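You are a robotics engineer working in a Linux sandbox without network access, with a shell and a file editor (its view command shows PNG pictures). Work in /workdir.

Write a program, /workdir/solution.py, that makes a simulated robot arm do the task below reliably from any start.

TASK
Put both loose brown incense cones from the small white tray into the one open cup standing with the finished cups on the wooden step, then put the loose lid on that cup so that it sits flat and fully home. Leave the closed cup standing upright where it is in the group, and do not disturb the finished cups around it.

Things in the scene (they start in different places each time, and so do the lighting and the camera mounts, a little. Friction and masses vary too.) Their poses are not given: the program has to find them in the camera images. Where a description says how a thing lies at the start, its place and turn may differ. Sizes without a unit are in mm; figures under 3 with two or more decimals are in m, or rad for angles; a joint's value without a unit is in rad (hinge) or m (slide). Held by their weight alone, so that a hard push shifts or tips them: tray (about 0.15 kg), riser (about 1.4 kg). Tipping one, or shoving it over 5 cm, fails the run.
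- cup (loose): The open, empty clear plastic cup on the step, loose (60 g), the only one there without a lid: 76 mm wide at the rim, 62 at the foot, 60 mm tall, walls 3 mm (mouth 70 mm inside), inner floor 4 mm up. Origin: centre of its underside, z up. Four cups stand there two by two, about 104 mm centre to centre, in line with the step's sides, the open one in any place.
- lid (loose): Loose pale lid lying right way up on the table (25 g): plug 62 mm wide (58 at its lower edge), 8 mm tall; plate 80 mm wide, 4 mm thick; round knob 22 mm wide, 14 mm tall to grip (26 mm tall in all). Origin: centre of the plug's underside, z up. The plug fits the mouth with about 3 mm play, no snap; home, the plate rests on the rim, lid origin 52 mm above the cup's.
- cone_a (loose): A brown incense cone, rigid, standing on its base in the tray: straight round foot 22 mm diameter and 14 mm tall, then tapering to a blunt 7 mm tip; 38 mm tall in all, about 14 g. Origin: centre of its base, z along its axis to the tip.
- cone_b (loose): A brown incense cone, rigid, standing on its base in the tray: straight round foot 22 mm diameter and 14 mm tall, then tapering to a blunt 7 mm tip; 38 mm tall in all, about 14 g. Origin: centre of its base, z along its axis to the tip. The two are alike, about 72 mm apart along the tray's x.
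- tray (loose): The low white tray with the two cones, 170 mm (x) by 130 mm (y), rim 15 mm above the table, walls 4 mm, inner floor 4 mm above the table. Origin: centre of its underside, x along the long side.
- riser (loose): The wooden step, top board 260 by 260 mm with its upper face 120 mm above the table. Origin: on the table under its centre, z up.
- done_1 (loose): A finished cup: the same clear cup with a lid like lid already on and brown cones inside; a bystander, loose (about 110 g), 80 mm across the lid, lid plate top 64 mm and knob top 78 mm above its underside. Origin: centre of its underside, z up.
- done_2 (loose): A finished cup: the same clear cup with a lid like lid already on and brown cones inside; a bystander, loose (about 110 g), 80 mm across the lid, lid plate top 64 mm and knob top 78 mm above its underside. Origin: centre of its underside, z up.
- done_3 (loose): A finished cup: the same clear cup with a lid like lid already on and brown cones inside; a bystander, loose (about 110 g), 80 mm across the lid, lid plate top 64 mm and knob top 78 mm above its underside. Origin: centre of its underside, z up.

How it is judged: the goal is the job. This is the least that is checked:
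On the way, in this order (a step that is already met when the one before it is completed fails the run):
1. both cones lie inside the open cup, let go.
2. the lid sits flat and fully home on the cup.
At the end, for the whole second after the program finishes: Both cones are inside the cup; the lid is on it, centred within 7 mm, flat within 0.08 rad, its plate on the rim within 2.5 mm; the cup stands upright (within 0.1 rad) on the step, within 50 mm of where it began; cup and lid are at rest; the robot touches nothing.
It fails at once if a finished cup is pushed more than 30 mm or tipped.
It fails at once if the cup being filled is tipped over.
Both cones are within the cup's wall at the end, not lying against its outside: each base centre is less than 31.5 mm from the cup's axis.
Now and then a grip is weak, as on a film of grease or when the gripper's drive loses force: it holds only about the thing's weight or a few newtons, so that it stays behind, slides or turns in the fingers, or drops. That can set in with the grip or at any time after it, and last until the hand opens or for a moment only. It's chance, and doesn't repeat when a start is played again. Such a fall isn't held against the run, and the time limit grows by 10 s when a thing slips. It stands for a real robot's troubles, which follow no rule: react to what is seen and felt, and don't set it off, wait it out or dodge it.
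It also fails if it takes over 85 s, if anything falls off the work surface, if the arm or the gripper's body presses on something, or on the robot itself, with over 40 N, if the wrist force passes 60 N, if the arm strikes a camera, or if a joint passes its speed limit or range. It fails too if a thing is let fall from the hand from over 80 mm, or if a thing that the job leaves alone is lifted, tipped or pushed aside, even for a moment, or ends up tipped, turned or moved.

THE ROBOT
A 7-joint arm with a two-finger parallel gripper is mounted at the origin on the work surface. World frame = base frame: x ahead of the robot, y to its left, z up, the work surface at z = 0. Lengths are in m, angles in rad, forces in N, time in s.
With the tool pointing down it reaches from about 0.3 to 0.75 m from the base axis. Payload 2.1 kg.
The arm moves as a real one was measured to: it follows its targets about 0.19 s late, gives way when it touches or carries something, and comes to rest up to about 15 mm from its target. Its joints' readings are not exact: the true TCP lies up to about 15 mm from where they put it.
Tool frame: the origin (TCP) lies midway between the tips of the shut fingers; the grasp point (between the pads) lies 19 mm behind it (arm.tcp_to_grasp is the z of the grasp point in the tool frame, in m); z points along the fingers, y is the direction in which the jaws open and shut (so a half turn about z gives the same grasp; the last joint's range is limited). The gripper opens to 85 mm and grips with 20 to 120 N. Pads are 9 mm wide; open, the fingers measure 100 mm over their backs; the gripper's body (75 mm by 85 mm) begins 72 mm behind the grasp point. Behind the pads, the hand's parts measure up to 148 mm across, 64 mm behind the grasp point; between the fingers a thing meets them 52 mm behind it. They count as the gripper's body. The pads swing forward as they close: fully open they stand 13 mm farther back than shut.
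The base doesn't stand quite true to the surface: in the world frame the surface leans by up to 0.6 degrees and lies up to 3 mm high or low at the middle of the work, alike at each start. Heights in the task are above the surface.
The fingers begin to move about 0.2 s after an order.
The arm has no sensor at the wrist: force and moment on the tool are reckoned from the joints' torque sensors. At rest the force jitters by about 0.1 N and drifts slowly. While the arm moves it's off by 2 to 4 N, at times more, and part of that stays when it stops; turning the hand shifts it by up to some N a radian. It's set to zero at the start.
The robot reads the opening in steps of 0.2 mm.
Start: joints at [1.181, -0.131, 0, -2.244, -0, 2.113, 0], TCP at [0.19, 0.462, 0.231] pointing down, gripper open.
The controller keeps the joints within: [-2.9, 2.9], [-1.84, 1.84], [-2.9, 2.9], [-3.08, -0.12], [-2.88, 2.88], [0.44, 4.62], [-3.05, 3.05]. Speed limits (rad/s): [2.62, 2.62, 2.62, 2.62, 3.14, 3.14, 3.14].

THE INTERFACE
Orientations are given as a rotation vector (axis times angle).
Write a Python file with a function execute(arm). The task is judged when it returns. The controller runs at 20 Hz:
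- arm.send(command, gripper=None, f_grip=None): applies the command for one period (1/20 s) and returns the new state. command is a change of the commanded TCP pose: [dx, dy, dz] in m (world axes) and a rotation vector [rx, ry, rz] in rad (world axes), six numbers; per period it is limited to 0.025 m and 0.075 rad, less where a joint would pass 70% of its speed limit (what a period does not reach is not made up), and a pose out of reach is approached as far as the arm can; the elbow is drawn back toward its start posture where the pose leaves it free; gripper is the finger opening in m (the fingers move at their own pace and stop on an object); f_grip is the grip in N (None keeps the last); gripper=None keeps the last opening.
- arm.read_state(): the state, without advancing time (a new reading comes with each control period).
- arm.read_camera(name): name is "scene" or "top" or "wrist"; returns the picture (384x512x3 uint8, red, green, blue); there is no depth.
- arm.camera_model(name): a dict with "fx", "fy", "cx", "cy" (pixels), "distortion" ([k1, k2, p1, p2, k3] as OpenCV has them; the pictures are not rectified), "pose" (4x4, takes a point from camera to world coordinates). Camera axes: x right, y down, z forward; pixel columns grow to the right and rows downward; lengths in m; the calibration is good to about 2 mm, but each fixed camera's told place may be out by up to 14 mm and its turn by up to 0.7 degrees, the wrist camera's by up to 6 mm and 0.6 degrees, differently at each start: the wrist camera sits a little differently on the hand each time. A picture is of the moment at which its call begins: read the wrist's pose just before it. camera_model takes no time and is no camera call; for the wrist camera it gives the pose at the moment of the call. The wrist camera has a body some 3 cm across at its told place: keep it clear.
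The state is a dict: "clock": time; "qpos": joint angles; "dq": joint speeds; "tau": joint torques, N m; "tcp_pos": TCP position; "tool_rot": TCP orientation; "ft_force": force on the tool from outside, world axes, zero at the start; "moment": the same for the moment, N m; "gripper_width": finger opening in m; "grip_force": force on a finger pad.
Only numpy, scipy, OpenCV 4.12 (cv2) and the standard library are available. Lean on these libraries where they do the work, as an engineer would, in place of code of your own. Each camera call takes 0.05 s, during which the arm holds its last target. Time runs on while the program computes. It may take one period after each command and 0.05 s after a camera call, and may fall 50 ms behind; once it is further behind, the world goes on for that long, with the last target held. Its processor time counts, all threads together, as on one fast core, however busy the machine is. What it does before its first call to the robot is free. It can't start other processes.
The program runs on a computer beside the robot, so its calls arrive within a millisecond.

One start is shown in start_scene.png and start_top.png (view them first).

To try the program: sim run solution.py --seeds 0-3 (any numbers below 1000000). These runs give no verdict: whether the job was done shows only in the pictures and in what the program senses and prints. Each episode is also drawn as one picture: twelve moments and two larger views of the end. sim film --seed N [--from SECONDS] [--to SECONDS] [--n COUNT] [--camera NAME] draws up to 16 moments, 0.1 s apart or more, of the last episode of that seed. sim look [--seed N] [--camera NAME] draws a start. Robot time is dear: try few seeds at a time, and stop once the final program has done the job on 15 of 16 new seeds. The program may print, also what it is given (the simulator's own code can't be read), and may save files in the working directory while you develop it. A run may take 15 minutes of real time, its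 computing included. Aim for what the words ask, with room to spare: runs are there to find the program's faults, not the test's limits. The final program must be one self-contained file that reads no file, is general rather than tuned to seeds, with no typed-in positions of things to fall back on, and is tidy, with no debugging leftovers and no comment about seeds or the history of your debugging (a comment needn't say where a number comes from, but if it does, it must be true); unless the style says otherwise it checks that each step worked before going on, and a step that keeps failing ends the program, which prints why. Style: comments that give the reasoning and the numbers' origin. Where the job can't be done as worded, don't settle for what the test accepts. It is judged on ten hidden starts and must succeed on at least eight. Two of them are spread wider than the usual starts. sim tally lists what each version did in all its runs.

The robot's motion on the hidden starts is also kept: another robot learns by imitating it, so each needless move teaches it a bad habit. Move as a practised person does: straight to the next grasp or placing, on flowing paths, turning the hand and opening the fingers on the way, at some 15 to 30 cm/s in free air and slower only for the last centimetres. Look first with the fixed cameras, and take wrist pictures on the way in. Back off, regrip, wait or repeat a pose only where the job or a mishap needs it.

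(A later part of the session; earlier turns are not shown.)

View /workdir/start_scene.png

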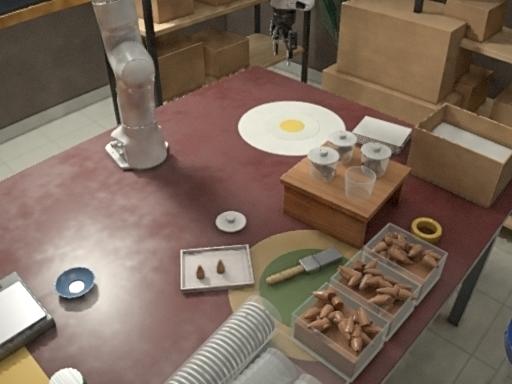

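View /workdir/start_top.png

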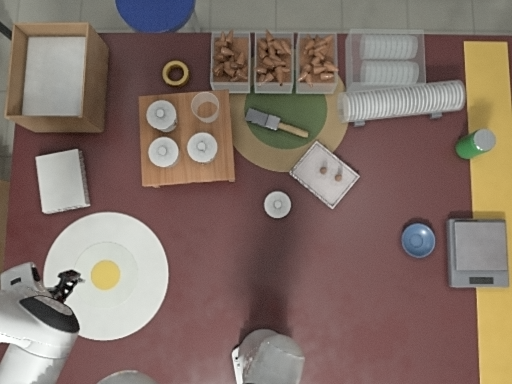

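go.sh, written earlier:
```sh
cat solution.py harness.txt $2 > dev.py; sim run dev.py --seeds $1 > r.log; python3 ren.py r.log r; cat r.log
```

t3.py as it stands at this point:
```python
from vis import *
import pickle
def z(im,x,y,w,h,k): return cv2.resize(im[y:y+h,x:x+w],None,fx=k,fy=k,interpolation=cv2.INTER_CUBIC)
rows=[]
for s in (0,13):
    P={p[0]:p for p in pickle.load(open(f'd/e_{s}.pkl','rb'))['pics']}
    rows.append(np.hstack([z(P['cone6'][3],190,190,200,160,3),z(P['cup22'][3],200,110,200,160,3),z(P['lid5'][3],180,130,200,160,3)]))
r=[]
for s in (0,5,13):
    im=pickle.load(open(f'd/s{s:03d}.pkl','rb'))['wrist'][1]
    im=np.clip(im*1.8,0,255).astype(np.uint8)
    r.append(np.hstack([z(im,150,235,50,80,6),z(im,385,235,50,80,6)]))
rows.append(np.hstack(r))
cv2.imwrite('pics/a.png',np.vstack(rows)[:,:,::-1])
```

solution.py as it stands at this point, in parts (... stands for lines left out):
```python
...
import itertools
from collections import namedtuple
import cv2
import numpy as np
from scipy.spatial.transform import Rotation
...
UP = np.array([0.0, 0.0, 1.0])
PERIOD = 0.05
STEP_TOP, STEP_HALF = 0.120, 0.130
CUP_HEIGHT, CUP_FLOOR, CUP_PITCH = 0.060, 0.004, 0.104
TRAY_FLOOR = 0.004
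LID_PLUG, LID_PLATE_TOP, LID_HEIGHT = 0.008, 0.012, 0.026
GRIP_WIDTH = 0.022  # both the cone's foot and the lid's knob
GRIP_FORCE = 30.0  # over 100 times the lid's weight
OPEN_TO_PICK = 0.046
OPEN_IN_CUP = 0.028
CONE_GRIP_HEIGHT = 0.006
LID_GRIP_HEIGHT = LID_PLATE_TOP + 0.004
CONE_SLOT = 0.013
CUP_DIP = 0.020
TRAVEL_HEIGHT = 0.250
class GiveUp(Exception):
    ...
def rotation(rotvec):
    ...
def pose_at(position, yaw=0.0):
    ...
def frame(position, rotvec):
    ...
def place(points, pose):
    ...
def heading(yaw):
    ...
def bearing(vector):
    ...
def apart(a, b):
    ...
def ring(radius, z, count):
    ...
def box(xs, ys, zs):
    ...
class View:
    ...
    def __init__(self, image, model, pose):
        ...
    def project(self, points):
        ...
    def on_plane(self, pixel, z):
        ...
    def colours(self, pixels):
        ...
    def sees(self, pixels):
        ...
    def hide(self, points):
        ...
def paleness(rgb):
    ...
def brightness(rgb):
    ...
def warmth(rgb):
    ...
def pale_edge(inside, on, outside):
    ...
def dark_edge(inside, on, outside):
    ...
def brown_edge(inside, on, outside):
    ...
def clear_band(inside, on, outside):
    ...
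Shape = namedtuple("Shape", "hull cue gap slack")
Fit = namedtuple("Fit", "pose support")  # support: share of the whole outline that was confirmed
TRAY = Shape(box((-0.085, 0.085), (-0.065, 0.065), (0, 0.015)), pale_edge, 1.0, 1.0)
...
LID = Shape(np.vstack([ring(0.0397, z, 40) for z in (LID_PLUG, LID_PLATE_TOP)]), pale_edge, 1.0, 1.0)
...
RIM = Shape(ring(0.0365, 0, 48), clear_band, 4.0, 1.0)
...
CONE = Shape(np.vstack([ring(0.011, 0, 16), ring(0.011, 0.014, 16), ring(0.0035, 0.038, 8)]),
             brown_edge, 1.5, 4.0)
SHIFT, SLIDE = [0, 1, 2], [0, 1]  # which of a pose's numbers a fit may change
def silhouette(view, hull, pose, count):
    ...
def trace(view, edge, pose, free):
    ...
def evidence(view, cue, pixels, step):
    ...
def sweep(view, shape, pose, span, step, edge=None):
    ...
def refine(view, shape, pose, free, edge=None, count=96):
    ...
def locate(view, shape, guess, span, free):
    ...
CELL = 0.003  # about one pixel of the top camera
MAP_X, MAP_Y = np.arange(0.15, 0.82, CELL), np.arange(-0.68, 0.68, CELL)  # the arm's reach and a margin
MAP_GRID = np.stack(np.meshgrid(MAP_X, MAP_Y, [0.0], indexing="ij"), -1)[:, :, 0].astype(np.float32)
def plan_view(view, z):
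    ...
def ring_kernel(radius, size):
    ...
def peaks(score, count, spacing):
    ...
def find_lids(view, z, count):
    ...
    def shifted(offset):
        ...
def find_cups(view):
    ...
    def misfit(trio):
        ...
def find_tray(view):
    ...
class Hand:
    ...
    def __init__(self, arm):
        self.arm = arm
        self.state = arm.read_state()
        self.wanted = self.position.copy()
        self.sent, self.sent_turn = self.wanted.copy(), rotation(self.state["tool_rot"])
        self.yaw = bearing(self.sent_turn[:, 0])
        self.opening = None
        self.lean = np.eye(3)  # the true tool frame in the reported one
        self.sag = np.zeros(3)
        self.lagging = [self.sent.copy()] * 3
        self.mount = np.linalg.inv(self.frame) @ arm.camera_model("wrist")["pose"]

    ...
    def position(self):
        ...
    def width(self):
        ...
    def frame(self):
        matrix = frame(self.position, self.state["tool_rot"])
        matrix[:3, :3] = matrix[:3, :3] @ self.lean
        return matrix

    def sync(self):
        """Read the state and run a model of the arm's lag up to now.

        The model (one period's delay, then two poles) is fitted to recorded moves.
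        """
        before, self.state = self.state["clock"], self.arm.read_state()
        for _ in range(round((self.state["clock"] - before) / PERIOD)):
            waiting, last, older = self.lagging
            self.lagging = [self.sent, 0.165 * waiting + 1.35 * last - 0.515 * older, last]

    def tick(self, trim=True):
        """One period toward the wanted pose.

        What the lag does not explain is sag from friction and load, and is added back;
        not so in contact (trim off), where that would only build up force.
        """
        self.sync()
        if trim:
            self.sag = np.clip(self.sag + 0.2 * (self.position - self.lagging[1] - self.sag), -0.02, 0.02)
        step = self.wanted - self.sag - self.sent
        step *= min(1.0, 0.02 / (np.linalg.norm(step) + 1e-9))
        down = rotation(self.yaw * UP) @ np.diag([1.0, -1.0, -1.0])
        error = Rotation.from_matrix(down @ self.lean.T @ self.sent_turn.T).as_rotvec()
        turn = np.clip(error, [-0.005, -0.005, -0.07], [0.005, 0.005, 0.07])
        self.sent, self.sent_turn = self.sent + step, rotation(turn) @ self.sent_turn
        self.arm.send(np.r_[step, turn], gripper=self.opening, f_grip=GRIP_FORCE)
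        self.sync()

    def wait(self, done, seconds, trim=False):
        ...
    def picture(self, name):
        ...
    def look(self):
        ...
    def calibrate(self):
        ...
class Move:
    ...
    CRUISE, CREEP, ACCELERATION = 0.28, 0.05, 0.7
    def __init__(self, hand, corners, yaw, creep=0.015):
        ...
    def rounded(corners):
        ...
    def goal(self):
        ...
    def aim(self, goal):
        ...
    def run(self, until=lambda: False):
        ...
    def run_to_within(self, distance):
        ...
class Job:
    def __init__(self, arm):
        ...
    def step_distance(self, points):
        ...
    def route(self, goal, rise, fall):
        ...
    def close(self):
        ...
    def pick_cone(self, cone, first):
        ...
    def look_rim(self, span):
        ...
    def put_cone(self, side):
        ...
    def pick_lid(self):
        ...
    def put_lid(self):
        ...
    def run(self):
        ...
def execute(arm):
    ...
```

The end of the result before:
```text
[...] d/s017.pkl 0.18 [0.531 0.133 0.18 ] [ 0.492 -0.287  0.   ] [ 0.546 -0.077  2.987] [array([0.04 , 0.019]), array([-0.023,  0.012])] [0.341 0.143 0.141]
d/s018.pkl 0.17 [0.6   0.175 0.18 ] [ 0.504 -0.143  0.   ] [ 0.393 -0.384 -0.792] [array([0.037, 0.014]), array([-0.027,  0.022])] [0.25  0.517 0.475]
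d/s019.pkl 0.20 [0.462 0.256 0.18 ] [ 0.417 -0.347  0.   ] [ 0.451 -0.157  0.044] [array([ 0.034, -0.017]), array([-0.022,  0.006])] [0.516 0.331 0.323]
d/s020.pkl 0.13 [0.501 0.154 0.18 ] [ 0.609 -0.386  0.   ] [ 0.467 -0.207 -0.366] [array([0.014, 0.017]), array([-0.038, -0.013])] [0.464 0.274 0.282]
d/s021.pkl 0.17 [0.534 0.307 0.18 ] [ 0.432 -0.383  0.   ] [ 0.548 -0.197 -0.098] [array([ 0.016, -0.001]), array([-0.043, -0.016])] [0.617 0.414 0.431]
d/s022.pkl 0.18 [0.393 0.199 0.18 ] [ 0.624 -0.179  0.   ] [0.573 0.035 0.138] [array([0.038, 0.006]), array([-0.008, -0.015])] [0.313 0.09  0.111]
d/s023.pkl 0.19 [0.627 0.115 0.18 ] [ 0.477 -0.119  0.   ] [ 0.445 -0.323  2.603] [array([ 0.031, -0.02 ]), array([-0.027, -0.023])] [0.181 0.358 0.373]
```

```bash
cd /workdir; python3 - <<'E'
s=open('solution.py').read()
s=s.replace("[self.sent.copy()] * 3","[self.sent.copy()] * 4")
s=s.replace("""            waiting, last, older = self.lagging
            self.lagging = [self.sent, 0.165 * waiting + 1.35 * last - 0.515 * older, last]""","""            queued, due, last, older = self.lagging
            self.lagging = [self.sent, queued, 0.15 * due + 1.45 * last - 0.6 * older, last]""")
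s=s.replace("self.lagging[1] -","self.lagging[2] -").replace("one period's delay","two periods' delay")
open('solution.py','w').write(s)
E
cat > show.py <<'E'
import pickle,sys,cv2,numpy as np
D=pickle.load(open(f'd/r_{sys.argv[1]}.pkl','rb')); ims=[]
a,b=(float(x) for x in sys.argv[2:4]) if len(sys.argv)>2 else (0.3,99)
for n,st,m,im in D['pics']:
    if n=='wrist' and a<=st['clock']<=b:
        im=im[40:360,130:430,::-1].copy(); cv2.putText(im,'%.2f z%.3f'%(st['clock'],st['tcp_pos'][2]),(5,20),0,.6,(0,255,255),2); ims.append(im)
ims+=[ims[0]*0]*(-len(ims)%6)
cv2.imwrite('pics/a.png',np.vstack([np.hstack(ims[i:i+6]) for i in range(0,len(ims),6)]))
E
cat > tr.py <<'E'
import pickle,sys,numpy as np
np.set_printoptions(precision=1,suppress=True,linewidth=200)
L=pickle.load(open(f'd/r_{sys.argv[1]}.pkl','rb'))['log']; a,b,k=map(float,sys.argv[2:5])
for i in range(1,len(L),int(k)):
    c,g,s=L[i]; p=L[i-1][2]
    if a<=s['clock']<=b: print('%.2f'%s['clock'],s['tcp_pos']*1e3,'v%.0f'%(np.linalg.norm(s['tcp_pos']-p['tcp_pos'])/(s['clock']-p['clock'])*1e3),c[:3]*1e3,s['ft_force'],g,'%.4f %.0f'%(s['gripper_width'],s['grip_force']))
E
bash go.sh 0-1; python3 show.py 0
```

View /workdir/pics/a.png

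```text
seed 0: ran (24.85 s)
  peaks (forces smoothed over 0.04 s; joint_speed as a share of its limit): {'wrist_N': 3.73, 'joint_speed': 0.27}
  printed:
    560626
    pads Fit(pose=array([ 0.0042, -0.0012, -0.0035,  0.    ,  0.    , -0.0075]), support=np.float64(0.95))
    lean [ 1.3179 -0.8001  0.0068]
    tray Fit(pose=array([ 0.5401, -0.1802,  0.0014,  0.    ,  0.    , -2.5104]), support=np.float64(0.7291666666666666))
    cone Fit(pose=array([ 0.5136, -0.1744,  0.0054,  0.    ,  0.    ,  0.    ]), support=np.float64(0.4895833333333333))
    tray Fit(pose=array([ 0.5388, -0.1805,  0.0014,  0.    ,  0.    , -2.5082]), support=np.float64(0.7395833333333334))
    cone Fit(pose=array([ 0.5115, -0.1756,  0.0054,  0.    ,  0.    ,  0.    ]), support=np.float64(1.0))
    cone Fit(pose=array([ 0.5115, -0.1753,  0.0054,  0.    ,  0.    ,  0.    ]), support=np.float64(0.96875))
    closed 4.35 0.019558 29.61139469201953 [ 0.0043 -0.     -0.0015]
    rim Fit(pose=array([0.49  , 0.3639, 0.1801, 0.    , 0.    , 0.    ]), support=np.float64(0.4895833333333333)) [0.4917 0.2476 0.2539]
    rim Fit(pose=array([0.4907, 0.3628, 0.1839, 0.    , 0.    , 0.    ]), support=np.float64(0.6354166666666666)) [0.4854 0.3323 0.2348]
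    rim Fit(pose=array([0.4908, 0.3636, 0.1843, 0.    , 0.    , 0.    ]), support=np.float64(0.6041666666666666)) [0.4784 0.3537 0.2086]
    release 8.0 0.019558 [0.0024 0.0019 0.001 ]
    rim Fit(pose=array([0.4907, 0.3636, 0.1841, 0.    , 0.    , 0.    ]), support=np.float64(0.6458333333333334)) [0.4874 0.3522 0.2115]
    rim Fit(pose=array([0.4907, 0.3631, 0.1836, 0.    , 0.    , 0.    ]), support=np.float64(0.7604166666666666)) [0.4907 0.3356 0.2397]
    tray Fit(pose=array([ 0.5402, -0.182 ,  0.0024,  0.    ,  0.    , -2.5112]), support=np.float64(0.8333333333333334))
    cone Fit(pose=array([ 0.5832, -0.1704,  0.0064,  0.    ,  0.    ,  0.    ]), support=np.float64(0.8229166666666666))
    tray Fit(pose=array([ 0.539 , -0.1821,  0.0023,  0.    ,  0.    , -2.5088]), support=np.float64(0.8854166666666666))
    cone Fit(pose=array([ 0.5815, -0.1705,  0.0063,  0.    ,  0.    ,  0.    ]), support=np.float64(0.9895833333333334))
    cone Fit(pose=array([ 0.5814, -0.1703,  0.0063,  0.    ,  0.    ,  0.    ]), support=np.float64(0.9791666666666666))
    closed 12.1 0.019404 30.163187039083823 [ 0.0039  0.0004 -0.0006]
    rim Fit(pose=array([0.49  , 0.3627, 0.1817, 0.    , 0.    , 0.    ]), support=np.float64(0.6041666666666666)) [0.5084 0.274  0.253 ]
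    rim Fit(pose=array([0.4909, 0.3627, 0.1835, 0.    , 0.    , 0.    ]), support=np.float64(0.6979166666666666)) [0.5023 0.3444 0.2399]
    rim Fit(pose=array([0.4909, 0.3633, 0.1841, 0.    , 0.    , 0.    ]), support=np.float64(0.71875)) [0.4977 0.3674 0.2095]
    release 15.85 0.019404 [0.0041 0.0025 0.0018]
    rim Fit(pose=array([0.4913, 0.3632, 0.1843, 0.    , 0.    , 0.    ]), support=np.float64(0.8645833333333334)) [0.5091 0.3668 0.2113]
    rim Fit(pose=array([0.4913, 0.3628, 0.1836, 0.    , 0.    , 0.    ]), support=np.float64(0.875)) [0.5114 0.3502 0.2405]
    lid Fit(pose=array([0.5553, 0.0092, 0.0049, 0.    , 0.    , 0.    ]), support=np.float64(0.96875))
    lid Fit(pose=array([0.5549, 0.0101, 0.0041, 0.    , 0.    , 0.    ]), support=np.float64(0.9270833333333334))
    lid Fit(pose=array([0.5549, 0.0106, 0.0034, 0.    , 0.    , 0.    ]), support=np.float64(0.8541666666666666))
    closed 19.45 0.019558 31.14945352077484 [ 0.0005  0.0004 -0.0005]
    held [-0.0003 -0.0003  0.0149] 0.59375
    held [-0.0001 -0.0004  0.015 ] 0.6354166666666666
    release 22.6 0.019558 [0.0031 0.0014 0.0035]
    seated [ 0.0021  0.     -0.0048] Fit(pose=array([ 0.4934,  0.3628,  0.1788, -0.0092,  0.0186,  0.    ]), support=np.float64(0.9479166666666666))
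seed 1: ran (23.45 s)
  peaks (forces smoothed over 0.04 s; joint_speed as a share of its limit): {'wrist_N': 8.34, 'joint_speed': 0.34}
  printed:
    298456
    pads Fit(pose=array([ 0.0036,  0.0046, -0.0025,  0.    ,  0.    , -0.0056]), support=np.float64(1.0))
    lean [ 1.062  -0.8867  0.0011]
    tray Fit(pose=array([ 0.5752, -0.131 ,  0.0016,  0.    ,  0.    , -2.8799]), support=np.float64(0.6979166666666666))
    cone Fit(pose=array([ 0.5406, -0.1422,  0.0056,  0.    ,  0.    ,  0.    ]), support=np.float64(0.3541666666666667))
    tray Fit(pose=array([ 0.5738, -0.1309,  0.0016,  0.    ,  0.    , -2.876 ]), support=np.float64(0.5416666666666666))
    cone Fit(pose=array([ 0.5385, -0.1427,  0.0056,  0.    ,  0.    ,  0.    ]), support=np.float64(0.8958333333333334))
    cone Fit(pose=array([ 0.5384, -0.1425,  0.0056,  0.    ,  0.    ,  0.    ]), support=np.float64(0.8645833333333334))
    closed 4.15 0.019096000000000002 29.162288919217097 [ 0.0057  0.0001 -0.0018]
    rim Fit(pose=array([0.4414, 0.145 , 0.1823, 0.    , 0.    , 0.    ]), support=np.float64(0.7083333333333334)) [0.4807 0.0442 0.2324]
    rim Fit(pose=array([0.443 , 0.1458, 0.1825, 0.    , 0.    , 0.    ]), support=np.float64(0.625)) [0.4386 0.122  0.2446]
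    rim Fit(pose=array([0.4431, 0.147 , 0.1833, 0.    , 0.    , 0.    ]), support=np.float64(0.40625)) [0.4228 0.1369 0.2097]
    release 7.15 0.018942 [-0.002   0.0019 -0.0046]
    rim Fit(pose=array([0.4427, 0.1468, 0.1831, 0.    , 0.    , 0.    ]), support=np.float64(0.625)) [0.4392 0.1416 0.2118]
    rim Fit(pose=array([0.4425, 0.1461, 0.1826, 0.    , 0.    , 0.    ]), support=np.float64(0.78125)) [0.4438 0.1318 0.241 ]
    tray Fit(pose=array([ 0.5747, -0.1329,  0.0024,  0.    ,  0.    , -2.8792]), support=np.float64(0.84375))
    cone Fit(pose=array([ 0.6   , -0.1233,  0.0064,  0.    ,  0.    ,  0.    ]), support=np.float64(0.53125))
    tray Fit(pose=array([ 0.5742, -0.133 ,  0.0024,  0.    ,  0.    , -2.8774]), support=np.float64(0.8333333333333334))
    cone Fit(pose=array([ 0.5984, -0.1233,  0.0064,  0.    ,  0.    ,  0.    ]), support=np.float64(0.96875))
    cone Fit(pose=array([ 0.5985, -0.123 ,  0.0064,  0.    ,  0.    ,  0.    ]), support=np.float64(0.9791666666666666))
    closed 10.5 0.019096000000000002 30.101486740484233 [ 0.0049 -0.0001 -0.0001]
    rim Fit(pose=array([0.4409, 0.1448, 0.1822, 0.    , 0.    , 0.    ]), support=np.float64(0.6458333333333334)) [0.5042 0.0474 0.2342]
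    rim Fit(pose=array([0.4425, 0.1455, 0.1828, 0.    , 0.    , 0.    ]), support=np.float64(0.71875)) [0.454  0.1293 0.2422]
    rim Fit(pose=array([0.4428, 0.1467, 0.1833, 0.    , 0.    , 0.    ]), support=np.float64(0.5833333333333334)) [0.4434 0.1454 0.2056]
    release 13.5 0.019096000000000002 [0.0001 0.0022 0.0069]
    rim Fit(pose=array([0.4428, 0.1464, 0.1832, 0.    , 0.    , 0.    ]), support=np.float64(0.8541666666666666)) [0.4624 0.1489 0.2075]
    rim Fit(pose=array([0.4426, 0.1458, 0.1827, 0.    , 0.    , 0.    ]), support=np.float64(0.9583333333333334)) [0.4651 0.1366 0.2383]
    lid Fit(pose=array([ 0.5887, -0.3828,  0.0065,  0.    ,  0.    ,  0.    ]), support=np.float64(0.5208333333333334))
    lid Fit(pose=array([ 0.5876, -0.3841,  0.005 ,  0.    ,  0.    ,  0.    ]), support=np.float64(0.8958333333333334))
    lid Fit(pose=array([ 0.5873, -0.3841,  0.0047,  0.    ,  0.    ,  0.    ]), support=np.float64(0.8854166666666666))
    closed 17.65 0.019404 30.68971909582615 [ 0.0043 -0.0001 -0.    ]
    held [0.0028 0.0007 0.017 ] 0.71875
    held [0.0027 0.0012 0.0167] 0.6979166666666666
    release 21.2 0.019404 [-0.0009  0.0031  0.002 ]
    seated [-0.0013  0.002  -0.0052] Fit(pose=array([ 0.4413,  0.1478,  0.1774, -0.0139,  0.0171,  0.    ]), support=np.float64(0.9791666666666666))
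seed 0 drawn, picture: /workdir/pics/film_31_0.png
seed 1 drawn, picture: /workdir/pics/film_31_1.png
2 run
```

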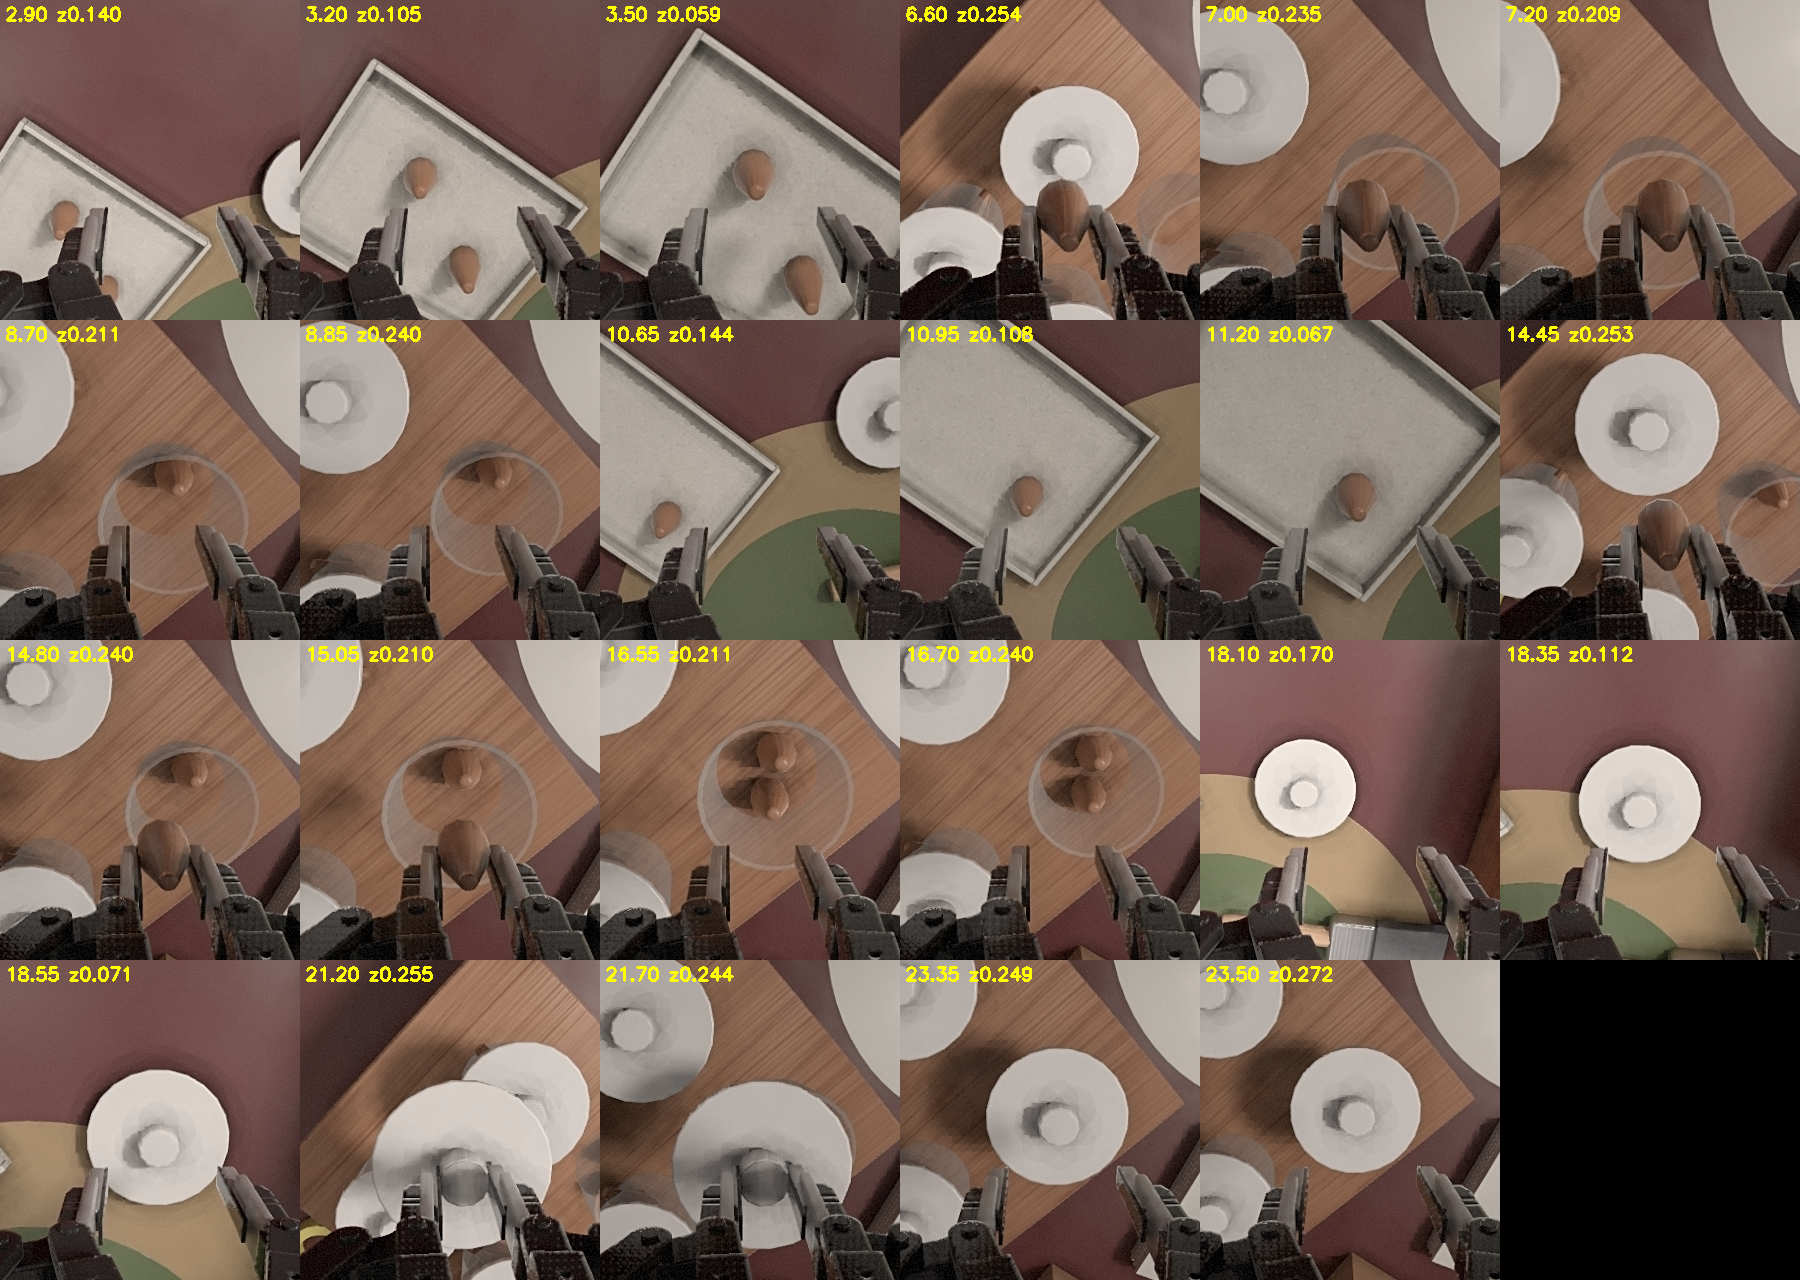

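```bash
cd /workdir; python3 tr.py 1 2.2 8.2 2; echo; python3 tr.py 1 12.6 14.4 1; echo;  python3 tr.py 1 20.1 22 1
```

```text
2.20 [420.6  42.7 243.5] v287 [  7.  -10.2  -7.7] [-4.3 -0.4 -0.1] 0.046 0.0460 0
2.30 [435.9  19.7 233.2] v297 [ 6.3 -9.4 -8.9] [-5.9  1.1  0.7] 0.046 0.0460 0
2.40 [449.7  -1.4 218.6] v289 [ 6.1 -9.3 -8.8] [-4.8  1.4  0.1] 0.046 0.0460 0
2.50 [462.  -20.1 201.4] v280 [ 6.1 -9.5 -8.8] [-6.7  1.2 -0.8] 0.046 0.0460 0
2.60 [473.6 -37.1 183.4] v272 [ 5.9 -9.7 -8.9] [-6.   1.9 -1.1] 0.046 0.0460 0
2.70 [485.2 -54.1 165.7] v271 [  5.   -8.4 -10. ] [-6.4  2.4 -0.1] 0.046 0.0460 0
2.85 [501.7 -80.2 139.2] v271 [  6.5 -10.4 -10.2] [-5.5  0.3  0.5] 0.046 0.0460 0
2.95 [509.8 -95.6 122.5] v234 [  5.7  -8.7 -11.6] [-7.3  1.4  0.6] 0.046 0.0460 0
3.05 [ 519.9 -110.8  106.6] v247 [  2.9  -4.4 -12.3] [-5.1  1.6  0.8] 0.046 0.0460 0
3.20 [ 533.1 -131.8   77.4] v256 [ 0.6 -1.4 -9.7] [-5.1  0.4  0.9] 0.046 0.0460 0
3.30 [ 537.  -139.8   56.8] v213 [ 0.3 -0.7 -6. ] [-6.7 -0.  -0. ] 0.046 0.0460 0
3.45 [ 539.9 -143.3   31.5] v146 [ 0.1 -0.3 -2.4] [-5.9  1.6 -0.1] 0.046 0.0460 0
3.55 [ 541.1 -143.6   21.5] v87 [-0.2 -0.1 -1.9] [-3.9  3.1 -1.7] 0.046 0.0460 0
3.65 [ 542.4 -143.6   16.2] v46 [-0.4  0.1 -1.9] [-5.4  1.7 -0.8] 0.046 0.0460 0
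3.75 [ 543.3 -143.5   13.3] v26 [-0.6  0.1 -0.4] [-5.3  2.4 -1.6] 0.046 0.0460 0
3.85 [ 543.5 -143.4   11.3] v18 [-0.6  0.1  0.2] [-6.1  2.9 -1.6] 0.0 0.0460 0
3.95 [ 543.6 -143.1   10.4] v7 [-0.6  0.1  0.1] [-6.   2.6 -0.4] 0.0 0.0460 0
4.05 [ 543.9 -142.7   10. ] v6 [0. 0. 0.] [-6.7  2.6 -0.6] 0.0 0.0326 0
4.15 [ 544.1 -142.3    9.8] v5 [0. 0. 0.] [-6.9  2.9  1.6] 0.0 0.0191 29
4.25 [ 544.5 -142.4    9.8] v3 [-1.  -0.   3.2] [-7.3  2.4  2.8] 0.0 0.0189 29
4.35 [ 544.6 -142.5   10. ] v3 [-0.7  0.   6.9] [-7.4  2.9 -1.4] 0.0 0.0189 29
4.45 [ 545.3 -143.6   11.9] v35 [-1.3  2.3 10.4] [-7.   1.  -2.6] 0.0 0.0189 29
4.55 [ 547.6 -144.8   19.7] v99 [-2.8  6.7 11.8] [-6.   1.9 -2.3] 0.0 0.0189 29
4.65 [ 548.9 -142.1   35.5] v184 [-3.8  9.3 11.8] [-6.1 -0.3 -1.3] 0.0 0.0189 29
4.75 [ 548.6 -132.4   58.3] v268 [-4.4 10.2 10.8] [-4.9  0.3  0.3] 0.0 0.0189 29
4.85 [ 545.2 -115.3   84.5] v328 [-4.6 10.3 10.1] [-4.7 -1.4  1. ] 0.0 0.0189 29
4.95 [538.7 -92.7 110.2] v352 [-4.4  9.9  9.6] [-4.5 -0.2 -0.9] 0.0 0.0189 29
5.05 [529.6 -68.5 133.5] v344 [-4.   9.5  9.2] [-6.   1.5  0.3] 0.0 0.0189 29
5.15 [519.2 -45.6 154.3] v319 [-3.5  9.4  9. ] [-5.3  1.6  0.8] 0.0 0.0189 29
5.25 [509.  -25.  173.4] v293 [-3.   9.4  9. ] [-5.6  1.4 -0.1] 0.0 0.0189 29
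5.35 [499.9  -5.6 191.6] v278 [-2.8 10.3  8.1] [-5.  -1.1 -0. ] 0.0 0.0189 29
5.45 [492.1  13.7 209.4] v274 [-2.9 11.4  6.4] [-5.3 -0.9  0.4] 0.0 0.0189 29
5.55 [484.5  33.8 225.5] v265 [-2.8 11.8  4. ] [-4.1  0.1 -0.3] 0.0 0.0189 29
5.70 [473.4  65.6 243.4] v252 [-6.4  8.9  1.7] [-5.  -0.   0.9] 0.0 0.0189 29
5.80 [467.3  83.1 250. ] v179 [-6.6  8.4 -0.9] [-3.6 -0.5 -0.1] 0.0 0.0189 29
5.90 [460.   97.  252.5] v158 [-4.2  6.4 -3.7] [-4.5  1.1  0.4] 0.0 0.0189 29
6.00 [450.3 110.2 250.7] v170 [-2.7  4.9 -6.4] [-4.9 -0.5  0.7] 0.0 0.0189 29
6.10 [438.6 122.  244.6] v176 [-1.2  2.9 -9.2] [-4.2  1.1 -0.6] 0.0 0.0189 29
6.25 [427.2 133.9 228.1] v147 [ 0.3  0.9 -8.1] [-4.6  1.4  0.2] 0.0 0.0189 29
6.35 [423.6 136.5 216.1] v127 [ 0.7  0.8 -4.7] [-5.2 -0.1 -0.3] 0.0 0.0189 29
6.50 [422.2 137.2 197.5] v122 [ 1.   1.1 -3.3] [-2.3 -0.8 -0.5] 0.0 0.0189 29
6.60 [422.6 137.6 188.7] v77 [ 1.   0.8 -3. ] [-2.3  0.3 -0.6] 0.0 0.0189 29
6.70 [425.4 139.1 186. ] v41 [ 0.7  0.5 -2.9] [-4.2 -0.2  8.2] 0.0 0.0189 29
6.80 [427.4 140.7 184.9] v32 [ 0.3  0.2 -3.7] [-2.7  0.1  1.1] 0.0 0.0189 29
6.90 [428.  142.5 178.1] v81 [ 0.3  0.  -2.6] [-2.9  0.4 -0.2] 0.0 0.0189 29
7.00 [428.2 143.7 168.9] v95 [ 0.4 -0.1 -0. ] [-1.5  0.1  0.8] 0.028 0.0189 29
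7.10 [428.6 144.5 161.2] v68 [ 0.3 -0.2  0.5] [-3.8 -0.8 -0.6] 0.028 0.0189 29
7.20 [428.9 144.7 157.2] v31 [0. 0. 0.] [-4.1 -0.8 -0.3] 0.028 0.0249 0
7.30 [429.  144.5 156.4] v4 [ 0.3 -0.3  2.5] [-4.5 -0.7  0.3] 0.028 0.0280 0
7.40 [429.3 144.4 156.5] v3 [ 0.2 -0.2  5.6] [-4.4 -0.7  0.4] 0.028 0.0280 0
7.50 [430.8 144.7 158.2] v34 [ 0.1 -0.2  9.2] [-5.2  0.2 -0.2] 0.028 0.0280 0
7.60 [433.7 145.2 164.7] v85 [-0.  -0.9 12.1] [-3.6  0.4 -1.7] 0.028 0.0280 0
7.70 [435.6 145.1 178.9] v164 [ 1.2 -3.2  9.7] [-2.8  0.4 -1. ] 0.028 0.0280 0
7.80 [437.8 143.4 200.2] v227 [ 2.5 -5.4  6.7] [-3.4  0.5 -0.1] 0.028 0.0280 0
7.95 [442.2 135.6 233. ] v222 [ 3.8 -7.7  3.4] [-2.3 -1.1  2.2] 0.046 0.0280 0
8.10 [447.2 122.4 250.9] v141 [ 5.5 -9.8  0.2] [-4.  -0.   1.5] 0.046 0.0280 0
8.20 [451.5 111.2 254.4] v126 [  7.3 -11.9  -2.2] [-4.4  1.5  0.4] 0.046 0.0414 0

12.60 [445.1 141.9 224.3] v148 [ 1.3  1.  -7.3] [-4.7  1.5  0.7] 0.0 0.0191 29
12.65 [443.6 143.7 218.1] v132 [ 1.4  0.9 -5.6] [-4.8  1.7  1.1] 0.0 0.0191 29
12.70 [443.2 144.8 211.9] v127 [ 1.3  0.9 -4. ] [-4.6  0.9  0.6] 0.0 0.0191 29
12.75 [443.4 145.4 205.6] v126 [ 1.2  0.8 -3.1] [-5.5  0.2  0.3] 0.0 0.0191 29
12.85 [444.7 146.4 194.2] v115 [ 1.3  0.9 -3.1] [-2.7  0.6 -0.6] 0.0 0.0191 29
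12.90 [445.5 146.9 189.7] v92 [ 1.2  0.8 -3. ] [-2.4  0.5 -1.4] 0.0 0.0191 29
12.95 [446.5 147.5 186.2] v75 [ 1.1  0.6 -2.9] [-3.2 -0.1 -0.3] 0.0 0.0191 29
13.00 [447.5 148.3 183.2] v65 [ 0.9  0.4 -2.7] [-2.9 -1.7  0.3] 0.0 0.0191 29
13.05 [448.5 149.2 180.5] v59 [ 0.8  0.2 -2.6] [-3.4 -0.3  0.7] 0.0 0.0191 29
13.10 [449.3 150.2 178. ] v56 [ 0.7  0.  -2.5] [-3.8  0.  -0. ] 0.0 0.0191 29
13.15 [450.1 151.2 175.6] v54 [ 0.6 -0.1 -2.5] [-3.9 -0.8  0.6] 0.0 0.0191 29
13.20 [450.8 152.  173.3] v51 [ 0.5 -0.2 -2.3] [-4.9 -0.3  0.7] 0.0 0.0191 29
13.25 [451.5 152.7 171. ] v50 [ 0.4 -0.3 -1.4] [-3.3  0.9  2.1] 0.0 0.0191 30
13.30 [452.7 153.1 169.6] v39 [ 0.4 -0.3 -0.2] [-4.1  0.6  8.5] 0.0 0.0191 30
13.35 [453.6 153.1 169.5] v19 [ 0.2 -0.3 -0.1] [-4.1  0.2  8.7] 0.028 0.0191 30
13.40 [454.4 153.1 169.9] v16 [ 0.1 -0.2 -0.5] [-3.8 -0.4  7.9] 0.028 0.0191 30
13.45 [454.9 153.1 170. ] v11 [ 0.  -0.2 -0.9] [-3.8  0.3  7.7] 0.028 0.0191 30
13.50 [455.2 153.  170.1] v7 [-0.  -0.2 -1. ] [-3.8  0.7  7.8] 0.028 0.0191 30
13.55 [455.3 152.9 169.8] v7 [0. 0. 0.] [-2.7  0.9  1.6] 0.028 0.0251 0
13.60 [455.1 152.7 168.4] v29 [0. 0. 0.] [-3.   0.1  1.1] 0.028 0.0279 0
13.65 [455.  152.5 166.4] v40 [ 0.  -0.3  0.7] [-3.   0.1  0. ] 0.028 0.0280 0
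13.70 [454.9 152.4 164.4] v41 [ 0.1 -0.2  2.5] [-3.3  0.5 -0.4] 0.028 0.0280 0
13.75 [454.7 152.3 162.7] v34 [ 0.1 -0.2  4.9] [-3.2  1.2 -0.7] 0.028 0.0280 0
13.80 [454.5 152.2 161.6] v22 [ 0.1 -0.2  6.9] [-2.4  0.6 -1.9] 0.028 0.0280 0
13.85 [454.6 152.  161.5] v3 [ 0.1 -0.1  9. ] [-2.8  1.1 -1.4] 0.028 0.0280 0
13.90 [455.3 152.1 162.5] v24 [ 0.1 -0.1 10.9] [-3.9  1.1 -2.4] 0.028 0.0280 0
13.95 [456.7 152.4 164.9] v56 [ 0.1 -0.8 12.4] [-3.8  0.5 -2.4] 0.028 0.0280 0
14.00 [457.8 152.6 169.2] v90 [ 0.2 -2.3 11.7] [-3.2  0.1 -1.8] 0.028 0.0280 0
14.05 [458.8 152.6 176. ] v137 [ 0.4 -3.7 10.1] [-3.2  0.2 -0.7] 0.028 0.0280 0
14.10 [460.  152.2 185.1] v183 [ 0.7 -5.1  8.8] [-3.9  0.4 -1.7] 0.028 0.0280 0
14.15 [461.2 151.1 195.9] v218 [ 0.9 -6.4  7.2] [-3.1  0.5 -0.7] 0.028 0.0280 0
14.20 [462.4 148.9 207.5] v238 [ 1.2 -7.8  5.6] [-2.5  1.7 -0. ] 0.028 0.0280 0
14.30 [464.4 141.2 229.6] v234 [ 1.4 -9.4  3.8] [-4.4 -0.5 -0.3] 0.046 0.0280 0
14.35 [465.1 136.6 238.3] v198 [  1.7 -10.1   1.9] [-3.8 -0.   1.5] 0.046 0.0280 0

20.10 [456.4  84.  251.6] v235 [-1.9  9.6 -3. ] [-3.4  0.2 -0.8] 0.0 0.0194 30
20.15 [453.8  96.1 252. ] v246 [-1.5  7.8 -4.5] [-3.2 -0.4 -0.1] 0.0 0.0194 30
20.20 [450.9 108.  251.6] v247 [-1.   5.6 -5.9] [-3.6  0.7  1. ] 0.0 0.0194 30
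20.25 [447.2 118.9 250.2] v232 [-0.5  3.7 -7.5] [-3.4  0.6 -0.8] 0.0 0.0194 30
20.30 [442.9 128.1 247.8] v207 [ 0.3  1.7 -7.2] [-3.8  1.1 -1. ] 0.0 0.0194 30
20.40 [436.9 140.8 239.9] v162 [ 1.3  0.8 -6. ] [-3.6  1.8 -0.4] 0.0 0.0194 30
20.45 [434.9 144.1 234.9] v125 [ 1.4  0.6 -4.4] [-3.3  0.3 -0.6] 0.0 0.0194 30
20.50 [434.1 145.6 230. ] v105 [ 1.4  0.6 -3.3] [-3.8 -0.2  0.1] 0.0 0.0194 30
20.55 [434.2 146.2 225.1] v99 [ 1.3  0.7 -3.2] [-2.8 -0.5  0.7] 0.0 0.0194 30
20.60 [434.9 146.4 220.3] v96 [ 1.1  0.6 -3.2] [-3.9 -1.3  0.8] 0.0 0.0194 30
20.65 [435.9 146.6 216. ] v90 [ 0.9  0.5 -3.1] [-3.1 -1.8  0.9] 0.0 0.0194 30
20.70 [437.1 146.9 211.9] v84 [ 0.8  0.3 -3. ] [-4.1 -1.1  1.5] 0.0 0.0194 30
20.75 [438.3 147.4 208.2] v78 [ 0.7  0.1 -2.9] [-4.7 -1.1  0.9] 0.0 0.0194 30
20.80 [439.4 148.  204.8] v73 [ 0.6 -0.1 -2.8] [-3.4 -1.5  0.6] 0.0 0.0194 30
20.85 [440.4 148.8 201.6] v69 [ 0.5 -0.3 -2.1] [-3.8 -0.8 -1.2] 0.0 0.0194 30
20.90 [441.3 149.5 198.7] v64 [ 0.5 -0.4 -1.2] [-3.1 -1.  -1.3] 0.0 0.0194 30
20.95 [442.2 150.  196. ] v57 [ 0.4 -0.5 -0. ] [-3.4  0.2 -0.4] 0.0 0.0194 30
21.00 [442.8 150.2 193.6] v49 [ 0.3 -0.5 -0. ] [-2.6  0.1 -0.5] 0.0 0.0194 30
21.05 [443.6 150.3 193.2] v17 [0. 0. 0.] [-2.9 -0.3  1.7] 0.046 0.0194 30
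21.10 [444.  150.2 193.3] v9 [0. 0. 0.] [-3.4 -0.9  1.3] 0.046 0.0194 30
21.15 [444.2 150.1 193.3] v5 [0. 0. 0.] [-3.4 -1.   1.1] 0.046 0.0194 30
21.20 [444.3 150.  193.3] v3 [0. 0. 0.] [-2.9 -0.9  1.2] 0.046 0.0194 30
21.25 [444.4 149.9 193.2] v3 [0. 0. 0.] [-2.9 -0.9 -0.3] 0.046 0.0254 0
21.30 [444.4 149.9 192.8] v8 [0. 0. 0.] [-3.  -0.3  0. ] 0.046 0.0330 0
21.35 [444.4 149.8 192.3] v9 [ 0.2 -0.6  1.1] [-3.3 -0.6 -0. ] 0.046 0.0403 0
21.40 [444.4 149.7 191.9] v9 [ 0.2 -0.5  2.7] [-3.2 -0.5  0.2] 0.046 0.0457 0
21.45 [444.4 149.6 191.6] v6 [ 0.1 -0.4  4.8] [-3.4 -0.4  0. ] 0.046 0.0460 0
21.50 [444.5 149.4 191.6] v5 [ 0.1 -0.3  6.7] [-3.7 -0.2  0.8] 0.046 0.0460 0
21.55 [444.7 149.2 191.8] v8 [ 0.1 -0.2  8.6] [-3.1  0.   0.2] 0.046 0.0460 0
21.60 [445.6 149.1 192.8] v26 [ 0.  -0.2 10.6] [-3.1 -0.6 -0.3] 0.046 0.0460 0
21.65 [446.9 149.3 195.2] v55 [-0.1 -0.2 12.2] [-4.  -0.3 -1. ] 0.046 0.0460 0
21.70 [447.8 149.3 199.6] v90 [-0.3 -0.3 11.1] [-4.9 -0.4 -1.6] 0.046 0.0460 0
21.75 [448.6 149.4 206.4] v136 [-0.4 -0.3  9.5] [-3.   0.1 -1.6] 0.046 0.0460 0
21.80 [449.4 149.4 215.3] v180 [-0.5 -0.3  7.9] [-3.   0.4 -1. ] 0.046 0.0460 0
21.85 [450.2 149.4 225.8] v211 [-0.6 -0.3  6.1] [-4.   0.6 -0.3] 0.046 0.0460 0
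21.90 [450.7 149.3 236.9] v223 [-0.6 -0.3  4. ] [-4.7 -0.9  0.6] 0.046 0.0460 0
21.95 [450.8 149.2 247.7] v215 [-0.7 -0.3  2.3] [-3.9 -1.2 -1. ] 0.046 0.0460 0
```

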